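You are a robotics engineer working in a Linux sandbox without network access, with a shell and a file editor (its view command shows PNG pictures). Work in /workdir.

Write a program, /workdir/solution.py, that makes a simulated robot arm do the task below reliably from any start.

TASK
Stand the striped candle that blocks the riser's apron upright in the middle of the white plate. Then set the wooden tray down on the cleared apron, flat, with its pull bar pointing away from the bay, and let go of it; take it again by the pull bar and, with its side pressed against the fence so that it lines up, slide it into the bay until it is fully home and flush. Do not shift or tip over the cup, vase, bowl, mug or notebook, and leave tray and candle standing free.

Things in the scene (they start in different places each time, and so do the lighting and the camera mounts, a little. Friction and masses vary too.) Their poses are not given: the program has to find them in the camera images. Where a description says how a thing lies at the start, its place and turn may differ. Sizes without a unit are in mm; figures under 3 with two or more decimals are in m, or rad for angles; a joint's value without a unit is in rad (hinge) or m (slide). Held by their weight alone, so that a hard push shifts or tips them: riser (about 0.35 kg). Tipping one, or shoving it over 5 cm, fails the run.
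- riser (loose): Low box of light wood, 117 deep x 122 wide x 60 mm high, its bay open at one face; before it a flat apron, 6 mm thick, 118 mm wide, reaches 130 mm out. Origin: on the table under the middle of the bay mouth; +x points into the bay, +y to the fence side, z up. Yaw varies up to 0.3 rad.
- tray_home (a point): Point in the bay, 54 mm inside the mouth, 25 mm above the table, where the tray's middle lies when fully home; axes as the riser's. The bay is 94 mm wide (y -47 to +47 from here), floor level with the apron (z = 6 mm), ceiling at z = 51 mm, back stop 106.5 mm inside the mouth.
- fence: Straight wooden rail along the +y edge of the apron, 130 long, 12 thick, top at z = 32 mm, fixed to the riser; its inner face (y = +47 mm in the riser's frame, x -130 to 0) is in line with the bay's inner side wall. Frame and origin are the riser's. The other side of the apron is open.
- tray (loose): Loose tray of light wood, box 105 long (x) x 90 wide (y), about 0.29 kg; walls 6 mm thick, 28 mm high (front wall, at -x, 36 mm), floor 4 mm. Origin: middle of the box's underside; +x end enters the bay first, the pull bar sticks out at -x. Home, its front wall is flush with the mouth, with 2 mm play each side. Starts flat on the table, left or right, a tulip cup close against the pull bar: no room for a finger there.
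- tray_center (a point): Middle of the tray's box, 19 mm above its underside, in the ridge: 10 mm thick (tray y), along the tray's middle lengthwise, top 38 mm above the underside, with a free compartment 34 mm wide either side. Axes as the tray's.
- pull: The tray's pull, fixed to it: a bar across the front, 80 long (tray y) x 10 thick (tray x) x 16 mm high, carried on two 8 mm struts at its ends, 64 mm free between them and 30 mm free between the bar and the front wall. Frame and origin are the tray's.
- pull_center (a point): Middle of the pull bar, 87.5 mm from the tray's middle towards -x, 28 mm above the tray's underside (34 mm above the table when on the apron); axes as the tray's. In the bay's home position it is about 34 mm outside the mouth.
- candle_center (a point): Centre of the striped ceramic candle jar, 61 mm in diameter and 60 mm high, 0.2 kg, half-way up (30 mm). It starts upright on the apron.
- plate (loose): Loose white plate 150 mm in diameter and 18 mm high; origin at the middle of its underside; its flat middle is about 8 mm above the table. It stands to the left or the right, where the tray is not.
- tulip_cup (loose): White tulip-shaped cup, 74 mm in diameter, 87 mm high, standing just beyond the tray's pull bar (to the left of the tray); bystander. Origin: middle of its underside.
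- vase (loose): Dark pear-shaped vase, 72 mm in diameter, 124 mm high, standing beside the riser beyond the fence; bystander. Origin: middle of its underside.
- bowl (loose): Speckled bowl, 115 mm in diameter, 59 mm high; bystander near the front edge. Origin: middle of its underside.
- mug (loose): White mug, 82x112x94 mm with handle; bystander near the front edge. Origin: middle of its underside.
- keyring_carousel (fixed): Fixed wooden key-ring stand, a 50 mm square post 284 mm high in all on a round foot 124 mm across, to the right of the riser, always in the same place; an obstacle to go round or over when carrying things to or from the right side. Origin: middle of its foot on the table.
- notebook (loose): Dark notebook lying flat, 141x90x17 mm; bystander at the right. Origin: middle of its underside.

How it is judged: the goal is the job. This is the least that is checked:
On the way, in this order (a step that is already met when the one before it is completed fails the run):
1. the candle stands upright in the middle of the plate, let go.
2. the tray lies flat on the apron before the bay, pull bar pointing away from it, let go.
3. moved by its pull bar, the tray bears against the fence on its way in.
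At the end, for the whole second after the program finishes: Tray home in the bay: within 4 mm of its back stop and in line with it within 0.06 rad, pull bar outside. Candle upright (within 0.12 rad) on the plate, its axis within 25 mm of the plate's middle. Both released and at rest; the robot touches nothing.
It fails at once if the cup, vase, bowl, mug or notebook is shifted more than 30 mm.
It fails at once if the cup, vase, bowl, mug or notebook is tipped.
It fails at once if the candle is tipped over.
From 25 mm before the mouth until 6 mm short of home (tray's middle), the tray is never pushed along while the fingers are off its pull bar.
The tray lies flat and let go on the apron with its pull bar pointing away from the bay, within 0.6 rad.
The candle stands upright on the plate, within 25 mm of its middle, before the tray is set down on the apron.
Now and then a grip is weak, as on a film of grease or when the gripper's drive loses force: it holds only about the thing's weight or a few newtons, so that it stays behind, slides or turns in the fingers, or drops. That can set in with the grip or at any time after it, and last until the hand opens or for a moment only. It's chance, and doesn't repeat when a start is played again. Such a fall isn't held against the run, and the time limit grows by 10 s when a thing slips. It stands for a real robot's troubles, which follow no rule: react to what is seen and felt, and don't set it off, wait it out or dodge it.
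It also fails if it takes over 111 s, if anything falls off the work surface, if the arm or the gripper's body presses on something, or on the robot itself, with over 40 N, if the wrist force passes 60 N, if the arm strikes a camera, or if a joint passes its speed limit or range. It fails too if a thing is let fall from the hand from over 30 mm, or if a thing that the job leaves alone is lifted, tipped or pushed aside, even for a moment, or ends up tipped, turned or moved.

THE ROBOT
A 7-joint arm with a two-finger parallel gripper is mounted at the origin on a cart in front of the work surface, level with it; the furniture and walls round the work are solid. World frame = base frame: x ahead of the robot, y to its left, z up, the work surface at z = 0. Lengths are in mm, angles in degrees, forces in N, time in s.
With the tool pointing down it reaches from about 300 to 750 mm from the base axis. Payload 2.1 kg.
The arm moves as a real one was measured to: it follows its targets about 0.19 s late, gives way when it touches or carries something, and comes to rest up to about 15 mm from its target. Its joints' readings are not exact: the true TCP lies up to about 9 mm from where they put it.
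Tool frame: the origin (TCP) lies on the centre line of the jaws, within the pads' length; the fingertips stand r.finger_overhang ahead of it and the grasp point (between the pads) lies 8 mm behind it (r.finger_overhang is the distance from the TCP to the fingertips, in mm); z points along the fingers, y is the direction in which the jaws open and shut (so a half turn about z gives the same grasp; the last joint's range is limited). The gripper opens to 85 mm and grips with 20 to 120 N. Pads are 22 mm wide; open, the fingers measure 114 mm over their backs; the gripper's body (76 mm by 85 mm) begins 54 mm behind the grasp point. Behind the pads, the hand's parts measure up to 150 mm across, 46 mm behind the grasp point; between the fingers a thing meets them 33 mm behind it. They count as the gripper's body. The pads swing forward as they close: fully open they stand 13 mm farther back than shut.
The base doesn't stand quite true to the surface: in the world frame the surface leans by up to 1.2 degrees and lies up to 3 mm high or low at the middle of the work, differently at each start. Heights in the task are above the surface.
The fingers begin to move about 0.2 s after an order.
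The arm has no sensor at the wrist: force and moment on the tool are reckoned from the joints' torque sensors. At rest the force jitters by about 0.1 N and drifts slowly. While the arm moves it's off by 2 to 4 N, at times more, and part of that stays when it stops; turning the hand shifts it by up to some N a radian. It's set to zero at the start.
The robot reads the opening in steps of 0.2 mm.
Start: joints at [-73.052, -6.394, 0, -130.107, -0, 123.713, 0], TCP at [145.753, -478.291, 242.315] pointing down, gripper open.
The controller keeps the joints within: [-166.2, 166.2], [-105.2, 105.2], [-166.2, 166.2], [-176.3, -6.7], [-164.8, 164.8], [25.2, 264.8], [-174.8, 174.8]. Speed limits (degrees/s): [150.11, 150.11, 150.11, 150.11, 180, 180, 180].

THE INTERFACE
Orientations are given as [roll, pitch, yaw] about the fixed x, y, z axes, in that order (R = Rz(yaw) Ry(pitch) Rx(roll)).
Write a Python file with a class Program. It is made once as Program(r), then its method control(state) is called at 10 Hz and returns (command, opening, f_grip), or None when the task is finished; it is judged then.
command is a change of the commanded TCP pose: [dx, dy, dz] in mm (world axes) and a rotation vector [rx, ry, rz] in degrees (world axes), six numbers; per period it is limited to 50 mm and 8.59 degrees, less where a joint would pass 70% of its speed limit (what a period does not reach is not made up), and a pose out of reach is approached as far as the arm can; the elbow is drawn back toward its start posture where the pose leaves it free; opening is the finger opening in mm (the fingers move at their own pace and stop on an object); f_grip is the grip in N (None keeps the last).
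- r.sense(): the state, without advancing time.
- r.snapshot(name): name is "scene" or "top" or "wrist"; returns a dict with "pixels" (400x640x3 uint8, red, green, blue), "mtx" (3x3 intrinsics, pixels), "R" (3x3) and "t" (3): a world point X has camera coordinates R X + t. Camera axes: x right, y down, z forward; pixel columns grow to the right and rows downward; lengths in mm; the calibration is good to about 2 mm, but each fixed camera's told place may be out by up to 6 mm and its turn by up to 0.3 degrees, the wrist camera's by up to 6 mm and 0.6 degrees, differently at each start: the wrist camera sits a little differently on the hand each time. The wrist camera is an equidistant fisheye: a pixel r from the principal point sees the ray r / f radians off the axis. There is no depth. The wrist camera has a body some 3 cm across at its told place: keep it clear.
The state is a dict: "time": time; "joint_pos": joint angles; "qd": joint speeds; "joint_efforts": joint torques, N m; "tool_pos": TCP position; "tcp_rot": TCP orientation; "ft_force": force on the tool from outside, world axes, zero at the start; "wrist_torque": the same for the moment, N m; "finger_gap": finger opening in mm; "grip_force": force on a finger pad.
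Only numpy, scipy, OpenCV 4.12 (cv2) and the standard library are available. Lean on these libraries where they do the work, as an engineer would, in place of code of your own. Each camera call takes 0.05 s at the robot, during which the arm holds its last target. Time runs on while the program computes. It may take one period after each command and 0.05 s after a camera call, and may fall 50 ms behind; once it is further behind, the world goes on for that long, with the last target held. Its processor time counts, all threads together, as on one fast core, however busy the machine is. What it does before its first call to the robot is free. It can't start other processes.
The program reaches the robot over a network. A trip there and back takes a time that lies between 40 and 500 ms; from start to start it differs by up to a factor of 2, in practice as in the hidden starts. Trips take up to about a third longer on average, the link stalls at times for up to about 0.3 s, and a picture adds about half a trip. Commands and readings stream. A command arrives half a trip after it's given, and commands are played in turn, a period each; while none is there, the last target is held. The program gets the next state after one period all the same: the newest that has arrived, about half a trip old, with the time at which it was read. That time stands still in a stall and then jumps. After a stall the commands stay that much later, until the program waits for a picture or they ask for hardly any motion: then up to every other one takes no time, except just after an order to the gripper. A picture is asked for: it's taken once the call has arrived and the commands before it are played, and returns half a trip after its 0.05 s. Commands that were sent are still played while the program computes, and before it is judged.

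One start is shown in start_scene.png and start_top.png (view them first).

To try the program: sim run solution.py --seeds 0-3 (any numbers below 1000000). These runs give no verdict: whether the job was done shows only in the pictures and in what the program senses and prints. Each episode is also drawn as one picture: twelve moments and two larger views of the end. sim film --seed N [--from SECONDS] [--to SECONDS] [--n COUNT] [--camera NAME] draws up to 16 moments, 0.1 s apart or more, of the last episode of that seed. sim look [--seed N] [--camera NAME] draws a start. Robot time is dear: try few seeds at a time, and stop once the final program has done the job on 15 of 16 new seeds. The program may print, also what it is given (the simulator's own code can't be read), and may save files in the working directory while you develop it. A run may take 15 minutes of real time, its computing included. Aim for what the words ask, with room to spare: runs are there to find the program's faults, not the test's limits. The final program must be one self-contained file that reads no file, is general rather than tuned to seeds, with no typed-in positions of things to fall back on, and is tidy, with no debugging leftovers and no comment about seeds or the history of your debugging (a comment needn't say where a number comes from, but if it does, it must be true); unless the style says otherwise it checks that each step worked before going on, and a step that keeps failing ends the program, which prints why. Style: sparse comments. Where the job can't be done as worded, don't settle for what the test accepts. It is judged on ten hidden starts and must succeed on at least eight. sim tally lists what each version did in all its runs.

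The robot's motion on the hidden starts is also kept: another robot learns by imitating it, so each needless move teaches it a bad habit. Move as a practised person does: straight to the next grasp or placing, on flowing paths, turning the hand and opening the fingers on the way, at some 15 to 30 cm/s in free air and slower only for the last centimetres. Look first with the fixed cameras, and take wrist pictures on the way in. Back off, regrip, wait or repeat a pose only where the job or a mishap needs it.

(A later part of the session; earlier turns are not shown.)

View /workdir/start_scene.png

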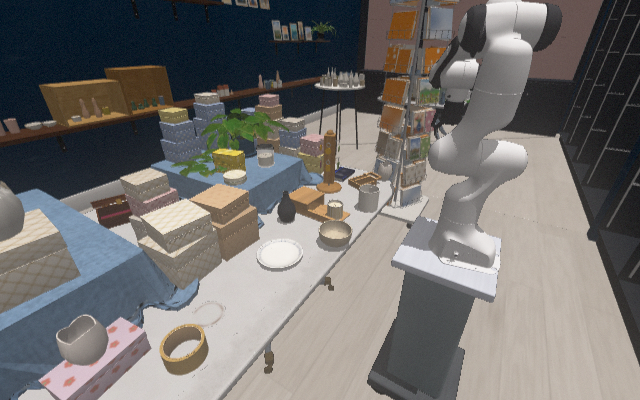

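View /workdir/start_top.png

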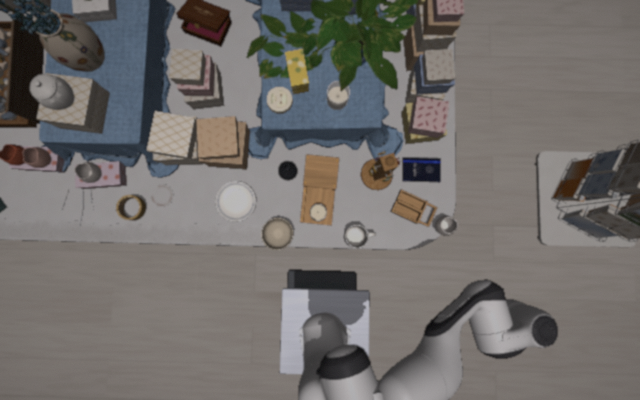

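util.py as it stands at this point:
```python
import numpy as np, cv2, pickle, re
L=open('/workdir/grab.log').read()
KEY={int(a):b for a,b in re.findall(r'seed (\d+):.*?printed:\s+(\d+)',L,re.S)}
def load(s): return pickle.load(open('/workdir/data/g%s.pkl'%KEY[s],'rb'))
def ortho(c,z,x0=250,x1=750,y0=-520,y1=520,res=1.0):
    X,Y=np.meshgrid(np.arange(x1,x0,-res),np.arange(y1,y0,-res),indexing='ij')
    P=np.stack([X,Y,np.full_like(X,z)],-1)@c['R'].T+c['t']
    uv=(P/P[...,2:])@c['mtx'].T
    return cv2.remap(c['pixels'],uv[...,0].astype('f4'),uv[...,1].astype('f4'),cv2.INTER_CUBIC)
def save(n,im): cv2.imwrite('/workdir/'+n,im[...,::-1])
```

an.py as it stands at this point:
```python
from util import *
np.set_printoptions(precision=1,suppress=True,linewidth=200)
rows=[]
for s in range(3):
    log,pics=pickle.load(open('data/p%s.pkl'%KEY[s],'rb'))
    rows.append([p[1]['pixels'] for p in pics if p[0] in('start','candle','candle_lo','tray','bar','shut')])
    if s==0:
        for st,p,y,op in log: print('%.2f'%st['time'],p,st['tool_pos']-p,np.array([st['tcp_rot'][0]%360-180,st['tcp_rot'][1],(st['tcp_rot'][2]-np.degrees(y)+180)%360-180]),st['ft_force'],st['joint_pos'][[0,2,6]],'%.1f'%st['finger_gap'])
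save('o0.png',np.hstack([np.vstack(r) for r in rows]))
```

```bash
cd /workdir; cat > p1_vision.py <<'E'
"""Candle onto the plate, tray onto the apron, tray along the fence into the bay.

Lengths are in mm and angles in radians; poses are 4x4 matrices.
"""
import itertools
from collections import deque

import cv2
import numpy as np
from scipy import ndimage
from scipy.spatial.transform import Rotation

# Solids as boxes (x0, x1, y0, y1, z0, z1) in their own frames.
RISER = np.array([(0, 117, -61, 61, 0, 60), (-130, 0, -59, 59, 0, 6), (-130, 0, 47, 59, 0, 32)], float)
TRAY = np.array([(-52.5, 52.5, -45, 45, 0, 28), (-52.5, -46.5, -45, 45, 0, 36), (-46.5, 52.5, -5, 5, 0, 38),
                 (-92.5, -82.5, -40, 40, 20, 36), (-84, -52, 32, 40, 22, 34), (-84, -52, -40, -32, 22, 34)], float)
CANDLE = np.array([(-31, 31, -31, 31, 0, 60)], float)
APRON_Z, FENCE_Y, HOME_X, BAR_X = 6.0, 47.0, 54.0, -87.5
CANDLE_R, CANDLE_H = 30.5, 60.0
PLATE_RIM, PLATE_H, PLATE_FLOOR = (64.0, 76.0), 16.0, 8.0
WORK_AREA = (290.0, 760.0, -640.0, 640.0)


class Failure(Exception):
    pass


def pose(p=(0, 0, 0), yaw=0.0):
    T = np.eye(4)
    T[:2, :2] = [[np.cos(yaw), -np.sin(yaw)], [np.sin(yaw), np.cos(yaw)]]
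    T[:3, 3] = p
    return T


def tool_pose(p, yaw):
    return pose(p, yaw) @ np.diag([1.0, -1, -1, 1])


def apply(T, P):
    return np.asarray(P, float) @ T[:3, :3].T + T[:3, 3]


def heading(T):
    return np.arctan2(T[1, 0], T[0, 0])


def wrap(a):
    return (a + np.pi) % (2 * np.pi) - np.pi


def unit(v):
    return v / (np.linalg.norm(v, axis=-1, keepdims=True) + 1e-9)


def nudged(T, d):
    """T shifted by d[:3] and turned about its own origin by d[3:], in world axes."""
    out = T.copy()
    out[:3, :3] = Rotation.from_rotvec(d[3:]).as_matrix() @ T[:3, :3]
    out[:3, 3] += d[:3]
    return out


def offset(A, B):
    """The d for which nudged(B, d) is A."""
    return np.r_[A[:3, 3] - B[:3, 3], Rotation.from_matrix(A[:3, :3] @ B[:3, :3].T).as_rotvec()]


def sample(image, uv):
    grid = uv.reshape(-1, uv.shape[-2], 2).astype(np.float32)
    out = cv2.remap(image, grid, None, cv2.INTER_LINEAR, borderMode=cv2.BORDER_REPLICATE)
    return out.reshape(uv.shape[:-1] + image.shape[2:])


def camera_pose(shot):
    T = np.eye(4)
    T[:3, :3], T[:3, 3] = shot["R"].T, -shot["R"].T @ shot["t"]
    return T


class View:
    """A picture, its camera, and maps of how much like wood each pixel is."""

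    def __init__(self, shot, camera, fisheye, hidden=()):
        self.camera, self.fisheye, self.hidden = camera, fisheye, list(hidden)
        self.eye, self.mtx = camera[:3, 3], shot["mtx"]
        self.rgb = shot["pixels"].astype(np.float32)
        few = self.rgb[::5, ::5].reshape(-1, 3)
        level = few.mean(1)
        pale = few[(np.ptp(few, axis=1) < 0.22 * level) & (level > np.percentile(level, 60))]
        white = np.median(pale[:, 0] / pale[:, 2]) if len(pale) > 50 else 1.0
        red, blue = self.rgb[..., 0], self.rgb[..., 2] * np.float32(white)
        self.warmth = np.maximum(red - blue, 0)
        self.wood = np.clip((self.warmth / (red + blue + 15) - 0.06) / 0.13, 0, 1)

    def project(self, P):
        Q = (P - self.eye) @ self.camera[:3, :3]
        if self.fisheye:
            r = np.hypot(Q[..., 0], Q[..., 1]) + 1e-9
            scale = np.arctan2(r, Q[..., 2]) / r
        else:
            scale = 1 / Q[..., 2]
        return Q[..., :2] * scale[..., None] * np.diag(self.mtx)[:2] + self.mtx[:2, 2]

    def in_frame(self, P):
        return np.all((self.project(P) > 4) & (self.project(P) < (635, 395)), axis=-1)

    def meets(self, P, solids):
        """Whether the line of sight through each point meets one of the (pose, boxes) solids."""
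        hit = np.zeros(len(P), bool)
        for T, boxes in solids:
            start = apply(np.linalg.inv(T), self.eye)
            step = 1 / ((P - self.eye) @ T[:3, :3] + 1e-9)[:, None]
            a, b = (boxes[:, 0::2] - start) * step, (boxes[:, 1::2] - start) * step
            hit |= (np.maximum(np.minimum(a, b).max(2), 0) < np.maximum(a, b).min(2)).any(1)
        return hit

    def plan(self, image, area, z, cell):
        """The image resampled on the level plane z, and the points of that grid."""
        x, y = np.meshgrid(np.arange(*area[:2], cell), np.arange(*area[2:], cell), indexing="ij")
        P = np.stack([x, y, np.full_like(x, z)], -1)
        return sample(image, self.project(P)), P


def box_edges(boxes, spacing):
    """Points along the edges of the boxes, with the normals of the two faces that meet there."""
    rows = []
    for box, along, (i, j) in itertools.product(boxes.reshape(-1, 3, 2), range(3), np.ndindex(2, 2)):
        a, b = (along + 1) % 3, (along + 2) % 3
        low, high = box[along]
        steps = np.linspace(low + 2, high - 2, max(2, int((high - low) / spacing)))
        row = np.zeros((len(steps), 3, 3))
        row[:, 0, along], row[:, 0, a], row[:, 0, b] = steps, box[a, i], box[b, j]
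        row[:, 1, a], row[:, 2, b] = 2 * i - 1, 2 * j - 1
        rows.append(row)
    return np.concatenate(rows)


class Shape:
    def __init__(self, boxes, rounding, spacing):
        self.boxes, self.rounding, self.edges = boxes, rounding, box_edges(boxes, spacing)

    def outline(self, view, T, others):
        """Points of the outline that stand against free background, and their outward normals."""
        P = apply(T, self.edges[:, 0])
        n1, n2 = self.edges[:, 1] @ T[:3, :3].T, self.edges[:, 2] @ T[:3, :3].T
        ray = P - view.eye
        out = unit(np.cross(np.cross(n1, n2), ray))
        out *= np.sign(np.sum(out * (n1 + n2), 1))[:, None]
        keep = (np.sum(ray * n1, 1) * np.sum(ray * n2, 1) < 0) & view.in_frame(P)
        P, out, corner = P[keep], out[keep], (n1 + n2)[keep]
        free = ~view.meets(P + 0.3 * out, [(T, self.boxes)])
        free &= ~view.meets(P + 3 * out, [(T, self.boxes), *others, *view.hidden])
        return (P + self.rounding * (out - corner))[free], out[free]


RISER_SHAPE, TRAY_SHAPE = Shape(RISER, 1.0, 4.0), Shape(TRAY, 2.0, 2.5)


def edge_offsets(view, P, out, reach, coarse, fine):
    """Pixels from each outline point to the nearest fall of `coarse`, placed exactly on `fine`."""
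    uv = view.project(P)
    along = view.project(P + np.cross(out, unit(P - view.eye))) - uv
    normal = unit(along[:, ::-1] * (1, -1))
    normal *= np.sign(np.sum(normal * (view.project(P + out) - uv), 1))[:, None]
    steps = np.arange(-reach - 1.5, reach + 1.6, 0.5)
    profile = sample(coarse, uv[:, None] + steps[:, None] * normal[:, None])
    fall = (profile[:, :-6] - profile[:, 6:]) * (1 - 0.3 * np.abs(steps[3:-3]) / reach)
    found = steps[3:-3][fall.argmax(1)]
    window = found[:, None] + np.arange(-2, 2.1, 0.5)
    slope = np.maximum(-np.diff(sample(fine, uv[:, None] + window[..., None] * normal[:, None])), 0) ** 2 + 1e-9
    found = np.sum(slope * (window[:, 1:] - 0.25), 1) / slope.sum(1)
    return found, normal, fall.max(1) > 0.3


def fit_outline(view, shape, guess, spread, others=(), search=0.0, maps=None):
    """Pose that lays the shape's outline on the picture, and the share of the outline that agrees.

    `spread` is the guess's uncertainty (3 shifts, 3 turns); `search` the range of a first level search.
    """
    coarse, fine = maps or (view.wood, view.warmth)
    T, agreed = guess, 0.0
    if search:
        P, out = (a[::2] for a in shape.outline(view, T, others))
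        if len(P) < 8:
            return T, 0.0
        grid = np.arange(-search, search + 1, 3.0)
        shifts = np.array(list(itertools.product(grid, grid, [0])))[:, None]
        score = sample(coarse, view.project(P - 3 * out + shifts)) - sample(coarse, view.project(P + 3 * out + shifts))
        T = nudged(T, np.r_[shifts[score.sum(1).argmax(), 0], 0, 0, 0])
    weight = 1 / np.asarray(spread, float) ** 2
    for reach in (9, 5, 3, 2) if view.fisheye else (3, 2, 2):
        P, out = shape.outline(view, T, others)
        if len(P) < 12:
            return T, 0.0
        found, normal, seen = edge_offsets(view, P, out, reach, coarse, fine)
        uv = view.project(P)
        shift = np.stack([np.sum((view.project(P + e) - uv) * normal, 1) for e in np.eye(3)], 1)
        J = np.hstack([shift, np.cross(P - T[:3, 3], shift)])
        d = np.zeros(6)
        for _ in range(5):
            w = 0.5 * seen / (1 + ((found - J @ d) / (0.3 * reach)) ** 2)
            d = np.linalg.solve(J.T * w @ J + np.diag(weight), J.T * w @ found + weight * offset(guess, T))
        T = nudged(T, d)
        agreed = np.mean(seen & (np.abs(found - J @ d) < 1.2))
    return T, agreed


def find_ring(view, area, z, radii, cell):
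    """Centre within `area` of a level ring of edges, and how complete the ring is."""
    n = int(radii[1] / cell) + 2
    wide = np.add(area, np.array([-1, 1, -1, 1]) * n * cell)
    image, P = view.plan(view.rgb, wide, z, cell)
    image = np.log(cv2.GaussianBlur(image, (0, 0), 0.7) + 20)
    gx, gy = cv2.Sobel(image, -1, 0, 1), cv2.Sobel(image, -1, 1, 0)
    flat = P.reshape(-1, 3)
    seen = (view.in_frame(flat) & ~view.meets(flat, view.hidden)).reshape(P.shape[:2])
    gain = seen / ((gx * gx + gy * gy).sum(2) + 0.01)
    x, y = np.mgrid[-n:n + 1, -n:n + 1] * cell
    r, angle = np.hypot(x, y), 2 * np.arctan2(y, x)
    ring = np.clip(np.minimum(r - radii[0], radii[1] - r) / cell + 0.5, 0, 1)
    ring /= ring.sum()
    score = (cv2.filter2D((gx * gx - gy * gy).sum(2) * gain, -1, ring * np.cos(angle))
             + cv2.filter2D((2 * gx * gy).sum(2) * gain, -1, ring * np.sin(angle)))[n:-n, n:-n]
    best = np.unravel_index(score.argmax(), score.shape)
    return P[n:-n, n:-n][best], float(score[best])


def around(p, reach):
    return p[0] - reach, p[0] + reach, p[1] - reach, p[1] + reach


def rectangle(x, y, x0, x1, half_width):
    return 1.0 * ((x > x0) & (x < x1) & (np.abs(y) < half_width))


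def riser_pattern(x, y):
    return 2 * rectangle(x, y, -130, 120, 60) - rectangle(x, y, -146, 136, 76) - rectangle(x, y, -125, -10, 45)


def tray_pattern(x, y):
    body = np.maximum(rectangle(x, y, -52.5, 52.5, 45), rectangle(x, y, -92.5, 0, 40))
    return 2 * body - rectangle(x, y, -104, 66, 58) - 4 * rectangle(x, y, -80, -55, 30)


def find_pattern(view, area, z, pattern, size, yaws, cell=6.0):
    """Level pose at which a pattern of wood (+) and not wood (-) fits best, and how well."""
    wood, P = view.plan(view.wood, area, z + 25, cell)
    n = int(size / cell)
    x, y = np.mgrid[-n:n + 1, -n:n + 1] * cell
    wood = np.pad(wood, n)
    best = (-np.inf, None)
    for yaw in yaws:
        k = pattern(np.cos(yaw) * x + np.sin(yaw) * y, np.cos(yaw) * y - np.sin(yaw) * x)
        k = np.where(k > 0, k / k[k > 0].sum(), k / -k[k < 0].sum()).astype(np.float32)
        _, score, _, (j, i) = cv2.minMaxLoc(cv2.matchTemplate(wood, k, cv2.TM_CCORR))
        if score > best[0]:
            best = (score, pose((*P[i, j, :2], z), yaw))
    return best[1], best[0]


def find_riser(top):
    guess, score = find_pattern(top, WORK_AREA, 0.0, riser_pattern, 165, np.arange(-0.4, 0.41, 0.08))
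    if score < 0.4:
        raise Failure("the riser is not to be seen")
    return fit_outline(top, RISER_SHAPE, guess, (20, 20, 0.1, 1e-3, 1e-3, 0.1))[0]


def find_tray(view, area, z):
    guess, score = find_pattern(view, area, z, tray_pattern, 120, np.radians(np.arange(0, 360, 10)))
    if score < 0.4:
        return None
    return fit_outline(view, TRAY_SHAPE, guess, (20, 20, 0.1, 1e-3, 1e-3, 0.2))[0]


def find_blob(view, image, area, z, radius):
    """Centre within `area` of the disc on which the image is greatest."""
    plan, P = view.plan(image, area, z, 3.0)
    blurred = cv2.GaussianBlur(plan, (0, 0), radius / 6.0)
    return P[np.unravel_index(blurred.argmax(), blurred.shape)]


def fingertip(gap, overhang):
    """How far the fingertips stand ahead of the TCP; the pads swing on 57 mm links."""
    return overhang - 57 + np.sqrt(57 ** 2 - (gap / 2 - 5) ** 2)


def mirrored(boxes):
    boxes = np.array(boxes, float)
    return np.vstack([boxes, boxes[:, [0, 1, 3, 2, 4, 5]] * (1, 1, -1, -1, 1, 1)])


def hand_boxes(gap, overhang):
    """Generous boxes round fingers, links and body, in the tool frame."""
    h, tip = gap / 2, fingertip(gap, overhang)
    return mirrored([(-13, 13, h - 2, h + 17, tip - 40, tip + 2), (-20, 20, h - 6, h + 34, -60, tip - 30),
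                     (-22, 22, 0, 78, -110, -46), (-40, 40, 0, 45, -130, -58)])


def calibrate_wrist(shot, mount, gap, overhang):
    """The camera's true pose on the hand, from where it sees the two pads."""
    h, tip = gap / 2, fingertip(gap, overhang)
    pads = Shape(mirrored([(-11, 11, h, h + 7.5, tip - 30, tip)]), 0.0, 1.0)
    _, y, z = pads.edges[:, 0].T
    pads.edges = pads.edges[np.where(np.abs(y) < h + 0.1, z > tip - 22, z > tip - 6)]
    view = View(shot, mount, True)
    grey = view.rgb.mean(2)
    dark = 1 - grey / np.median(grey[200:260, 260:400])
    T = np.eye(4)
    for _ in range(2):
        T, agreed = fit_outline(view, pads, T, (6, 6, 6, 1e-4, 1e-4, 0.005), maps=(dark, dark))
    if agreed < 0.6:
        raise Failure("the wrist camera does not see the fingers")
    return np.linalg.inv(T) @ mount
E
cat > tv.py <<'E'
from p1_vision import *
from util import load,KEY,save,pickle
import time
np.set_printoptions(precision=2,suppress=True,linewidth=200)
def six(T): return np.r_[T[:3,3],Rotation.from_matrix(T[:3,:3]).as_euler('xyz',degrees=True)]
def draw(im,v,P,c=(255,0,0),k=2):
    for u in v.project(P): cv2.circle(im,tuple(np.round((u+.5)*k-.5).astype(int).tolist()),1,c,-1)
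def circ(c,r): a=np.linspace(0,6.28,50); return c+np.c_[r*np.cos(a),r*np.sin(a),0*a]
def big(v,k=2): return cv2.resize(v.rgb.astype('u1'),None,fx=k,fy=k,interpolation=cv2.INTER_CUBIC)
if __name__=='__main__':
  ims=[]
  for s in range(16):
    d=load(s)['top']; t0=time.time(); v=View(d,camera_pose(d),False)
    R=find_riser(v); T=find_tray(v,WORK_AREA,0.); t1=time.time()
    c,cs=find_ring(v,around(apply(R,(-68,-4,0)),36),66,(27,33),2.)
    side=-np.sign(T[1,3]-R[1,3]); area=(350,560,*sorted((R[1,3]+side*190,side*600)))
    p,ps=find_ring(v,area,16,PLATE_RIM,3.)
    vase=find_blob(v,-v.rgb.max(2),around(apply(R,(55,115,0)),65),50,36)
    post=find_blob(v,v.wood,(450,700,-330,R[1,3]-95),10,62)
    print(s,six(R)[[0,1,5]],six(T)[[0,1,5]],apply(np.linalg.inv(R),c)[:2],'%.2f'%cs,p[:2],'%.2f'%ps,apply(np.linalg.inv(R),vase)[:2],post[:2],'%.2f %.2f'%(t1-t0,time.time()-t1))
    im=big(v,3)
    for P in (RISER_SHAPE.outline(v,R,[])[0][::3],TRAY_SHAPE.outline(v,T,[])[0][::3],circ(c,30),circ(p,75),circ(vase,36),circ(post,62)): draw(im,v,P,k=3)
    ims.append(im[400:790,480:1420])
  save('o0.png',np.vstack([np.hstack(ims[i:i+2]) for i in range(4,16,2)]))
  ims=[]
  for s in range(3):
    log,pics=pickle.load(open('data/p%s.pkl'%KEY[s],'rb')); P={p[0]:p[1:] for p in pics}
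    d=load(s)['top'];v=View(d,camera_pose(d),False);R=find_riser(v); T=find_tray(v,WORK_AREA,0.);c,cs=find_ring(v,around(apply(R,(-68,-4,0)),36),66,(27,33),2.)
    sh,st=P['start']; H=np.eye(4);H[:3,:3]=Rotation.from_euler('xyz',st['tcp_rot'],degrees=True).as_matrix();H[:3,3]=st['tool_pos']
    told=np.linalg.inv(H)@camera_pose(sh); m=calibrate_wrist(sh,told,st['finger_gap'],11.); print('mount',offset(m,told)*[1,1,1,57,57,57],'top',six(R),six(T))
    for n in ('candle_mv','candle','candle_lo','bar','shut','tray'):
        sh,st=P[n]; H=camera_pose(sh)@np.linalg.inv(told); t0=time.time()
        w=View(sh,H@m,True,[(H,hand_boxes(st['finger_gap'],11.))])
        S,G=(TRAY_SHAPE,T) if n=='tray' else (RISER_SHAPE,R)
        oth=[] if n=='tray' else [(pose(c-[0,0,60]),CANDLE)]
        F,a=fit_outline(w,S,G,(20,20,10,.015,.015,.05),oth,24)
        cc,cs=find_ring(w,around(c,25),apply(F,(-68,0,66))[2],(28,31.5),1.)
        print(' ',n,six(F),'%.2f'%a,apply(np.linalg.inv(F),cc),'%.2f %.3f'%(cs,time.time()-t0))
        im=big(w);draw(im,w,S.outline(w,F,oth)[0]);draw(im,w,circ(cc,30.5),(0,255,0))
        if n in('candle_lo','bar','tray'): ims.append(im[100:750,380:1240 if n=='bar' else 930])
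  save('o1.png',np.vstack([np.hstack(ims[i:i+3]) for i in range(0,9,3)]))
E
OMP_NUM_THREADS=1 python3 tv.py
```

View /workdir/o0.png

View /workdir/o1.png

```text
0 [591.04  28.57   2.05] [433.   415.67  39.12] [-87.84   0.71] 0.86 [ 452. -282.] 0.57 [ 73.81 109.33] [ 585. -183.] 0.12 0.09
1 [502.46 112.13  15.22] [ 388.74 -274.56  176.17] [-85.54  -7.52] 0.85 [413.   479.13] 0.66 [ 62.02 114.13] [ 576. -174.] 0.10 0.08
2 [578.19  77.94 -13.95] [ 475.04 -312.52  -86.16] [-85.95  -6.39] 0.80 [410.   345.94] 0.75 [ 59.37 114.03] [ 450. -330.] 0.09 0.08
3 [511.23  67.02   2.86] [489.75 475.33 106.56] [-66.1  -6.1] 0.84 [ 416. -303.] 0.54 [ 67.89 112.35] [ 582. -189.] 0.10 0.08
4 [551.19  -8.7    6.34] [ 406.5  -302.95   83.22] [-79.92  -2.68] 0.92 [449.  343.3] 0.50 [ 49.81 113.56] [ 573. -180.] 0.09 0.08
5 [554.73 -25.08  -7.77] [ 451.02 -310.98   64.34] [-94.03  -5.53] 0.88 [368.   209.92] 0.43 [ 48.7  124.23] [ 450. -330.] 0.09 0.08
6 [567.24 105.52  -3.99] [ 445.2  -299.8    49.38] [-79.55 -10.82] 0.87 [398.   439.52] 0.47 [ 68.11 113.91] [ 450. -330.] 0.10 0.08
7 [587.53  90.22  -9.22] [ 460.92 -333.64   14.32] [-82.46  -2.29] 0.91 [398.   457.22] 0.63 [ 80.   117.04] [ 450. -330.] 0.09 0.08
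8 [562.17  43.49   9.69] [383.77 422.1  150.66] [-77.86  -2.31] 0.89 [ 446. -345.] 0.61 [ 50.24 116.83] [ 579. -183.] 0.08 0.07
9 [535.09  87.04   9.47] [ 454.19  363.89 -101.88] [-49.26  -1.04] 0.85 [ 434. -375.] 0.69 [ 43.82 114.84] [ 588. -177.] 0.08 0.08
10 [594.38  23.9  -12.38] [ 481.11 -335.19   65.11] [-86.68 -12.2 ] 0.85 [425.  372.9] 0.54 [ 66.2  124.63] [ 450. -330.] 0.08 0.07
11 [560.51  49.06 -16.03] [ 389.32 -281.59  100.23] [-76.79  -2.36] 0.73 [419.   395.06] 0.72 [ 81.24 114.22] [ 573. -183.] 0.10 0.08
12 [538.44   0.43 -11.03] [489.78 486.58   4.6 ] [-59.05 -18.56] 0.85 [ 392. -261.] 0.63 [ 72.89 122.56] [ 582. -177.] 0.09 0.08
13 [540.68 -22.65  -4.74] [446.82 438.17 104.75] [-74.47   1.49] 0.88 [ 431. -372.] 0.68 [ 58.91 116.33] [ 582. -162.] 0.10 0.08
14 [576.01 108.51  12.83] [ 378.91 -375.89  -93.58] [-62.15  -5.33] 0.92 [449.   445.51] 0.60 [ 62.71 117.35] [ 579. -177.] 0.10 0.08
15 [570.97   7.94  -1.08] [435.77 385.17 -71.63] [-90.11   1.59] 0.88 [ 446. -348.] 0.51 [ 59.04 113.08] [ 567. -165.] 0.10 0.08
mount [-3.49  1.58  1.52  0.   -0.    0.37] top [591.04  28.57  -0.     0.    -0.     2.05] [433.   415.67  -0.     0.    -0.    39.12]
  candle_mv [591.92  20.5    0.23   0.01  -0.03   2.39] 0.98 [-88.8   -1.65  66.01] 0.85 0.099
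  candle [591.85  20.33   0.19  -0.01  -0.03   2.41] 0.96 [-88.73  -1.47  66.01] 0.84 0.100
  candle_lo [590.66  22.1   -0.01  -0.04  -0.03   2.48] 1.00 [-88.52  -1.18  66.01] 0.63 0.095
  bar [590.36  21.29  -1.49  -0.45  -0.14   1.92] 0.97 [-87.03  -0.74  66.04] 0.55 0.065
  shut [589.05  19.41  -0.52  -0.4    0.03   1.86] 0.89 [-85.91  -0.94  65.99] 0.66 0.063
  tray [436.18 407.92   4.28  -0.12  -0.63  38.64] 0.99 [-206.04 -326.17   66.85] 0.00 0.070
mount [-2.23 -4.1   0.53  0.   -0.    0.22] top [502.46 112.13  -0.     0.    -0.    15.22] [ 388.74 -274.56   -0.      0.     -0.    176.17]
  candle_mv [512.75  98.69  -0.88  -0.08   0.15  15.67] 1.00 [-88.27  -3.7   65.94] 0.87 0.080
  candle [512.75  98.61  -0.97  -0.04   0.14  15.68] 1.00 [-89.21  -3.29  65.95] 0.86 0.062
  candle_lo [511.48 100.19  -1.09  -0.08   0.17  15.85] 1.00 [-89.15  -3.7   65.93] 0.59 0.059
  bar [512.6   98.65  -4.38  -0.37  -0.05  15.11] 0.98 [-106.95   24.08   66.19] 0.34 0.075
  shut [510.89  96.03  -3.95  -0.03   0.14  15.08] 0.88 [-86.96  -3.16  65.95] 0.67 0.082
  tray [ 390.56 -289.45   -0.48    0.31   -0.71  175.76] 0.87 [  -4.21 -355.86   67.12] 0.46 0.095
mount [-4.19  1.41 -0.71 -0.    0.   -0.22] top [578.19  77.94  -0.     0.    -0.   -13.95] [ 475.04 -312.52   -0.      0.     -0.    -86.16]
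  candle_mv [579.23  70.5   -3.35   0.02  -0.14 -13.86] 0.99 [-82.04  -0.75  66.04] 0.91 0.085
  candle [578.93  70.1   -3.49  -0.03  -0.16 -13.82] 0.97 [-81.6   -1.25  66.04] 0.90 0.076
  candle_lo [577.83  70.88  -3.21  -0.02  -0.15 -13.77] 1.00 [-81.56  -0.93  66.04] 0.60 0.073
  bar [578.05  69.87  -0.73   0.08  -0.56 -14.12] 0.88 [-80.82   0.83  66.12] 0.68 0.079
  shut [576.84  66.75  -2.37  -0.33  -0.09 -14.5 ] 0.94 [-79.24   0.49  66.02] 0.59 0.089
  tray [ 469.08 -322.9    -7.84    0.16   -0.59  -86.19] 0.93 [-388.85   25.3    69.24] 0.00 0.093
```

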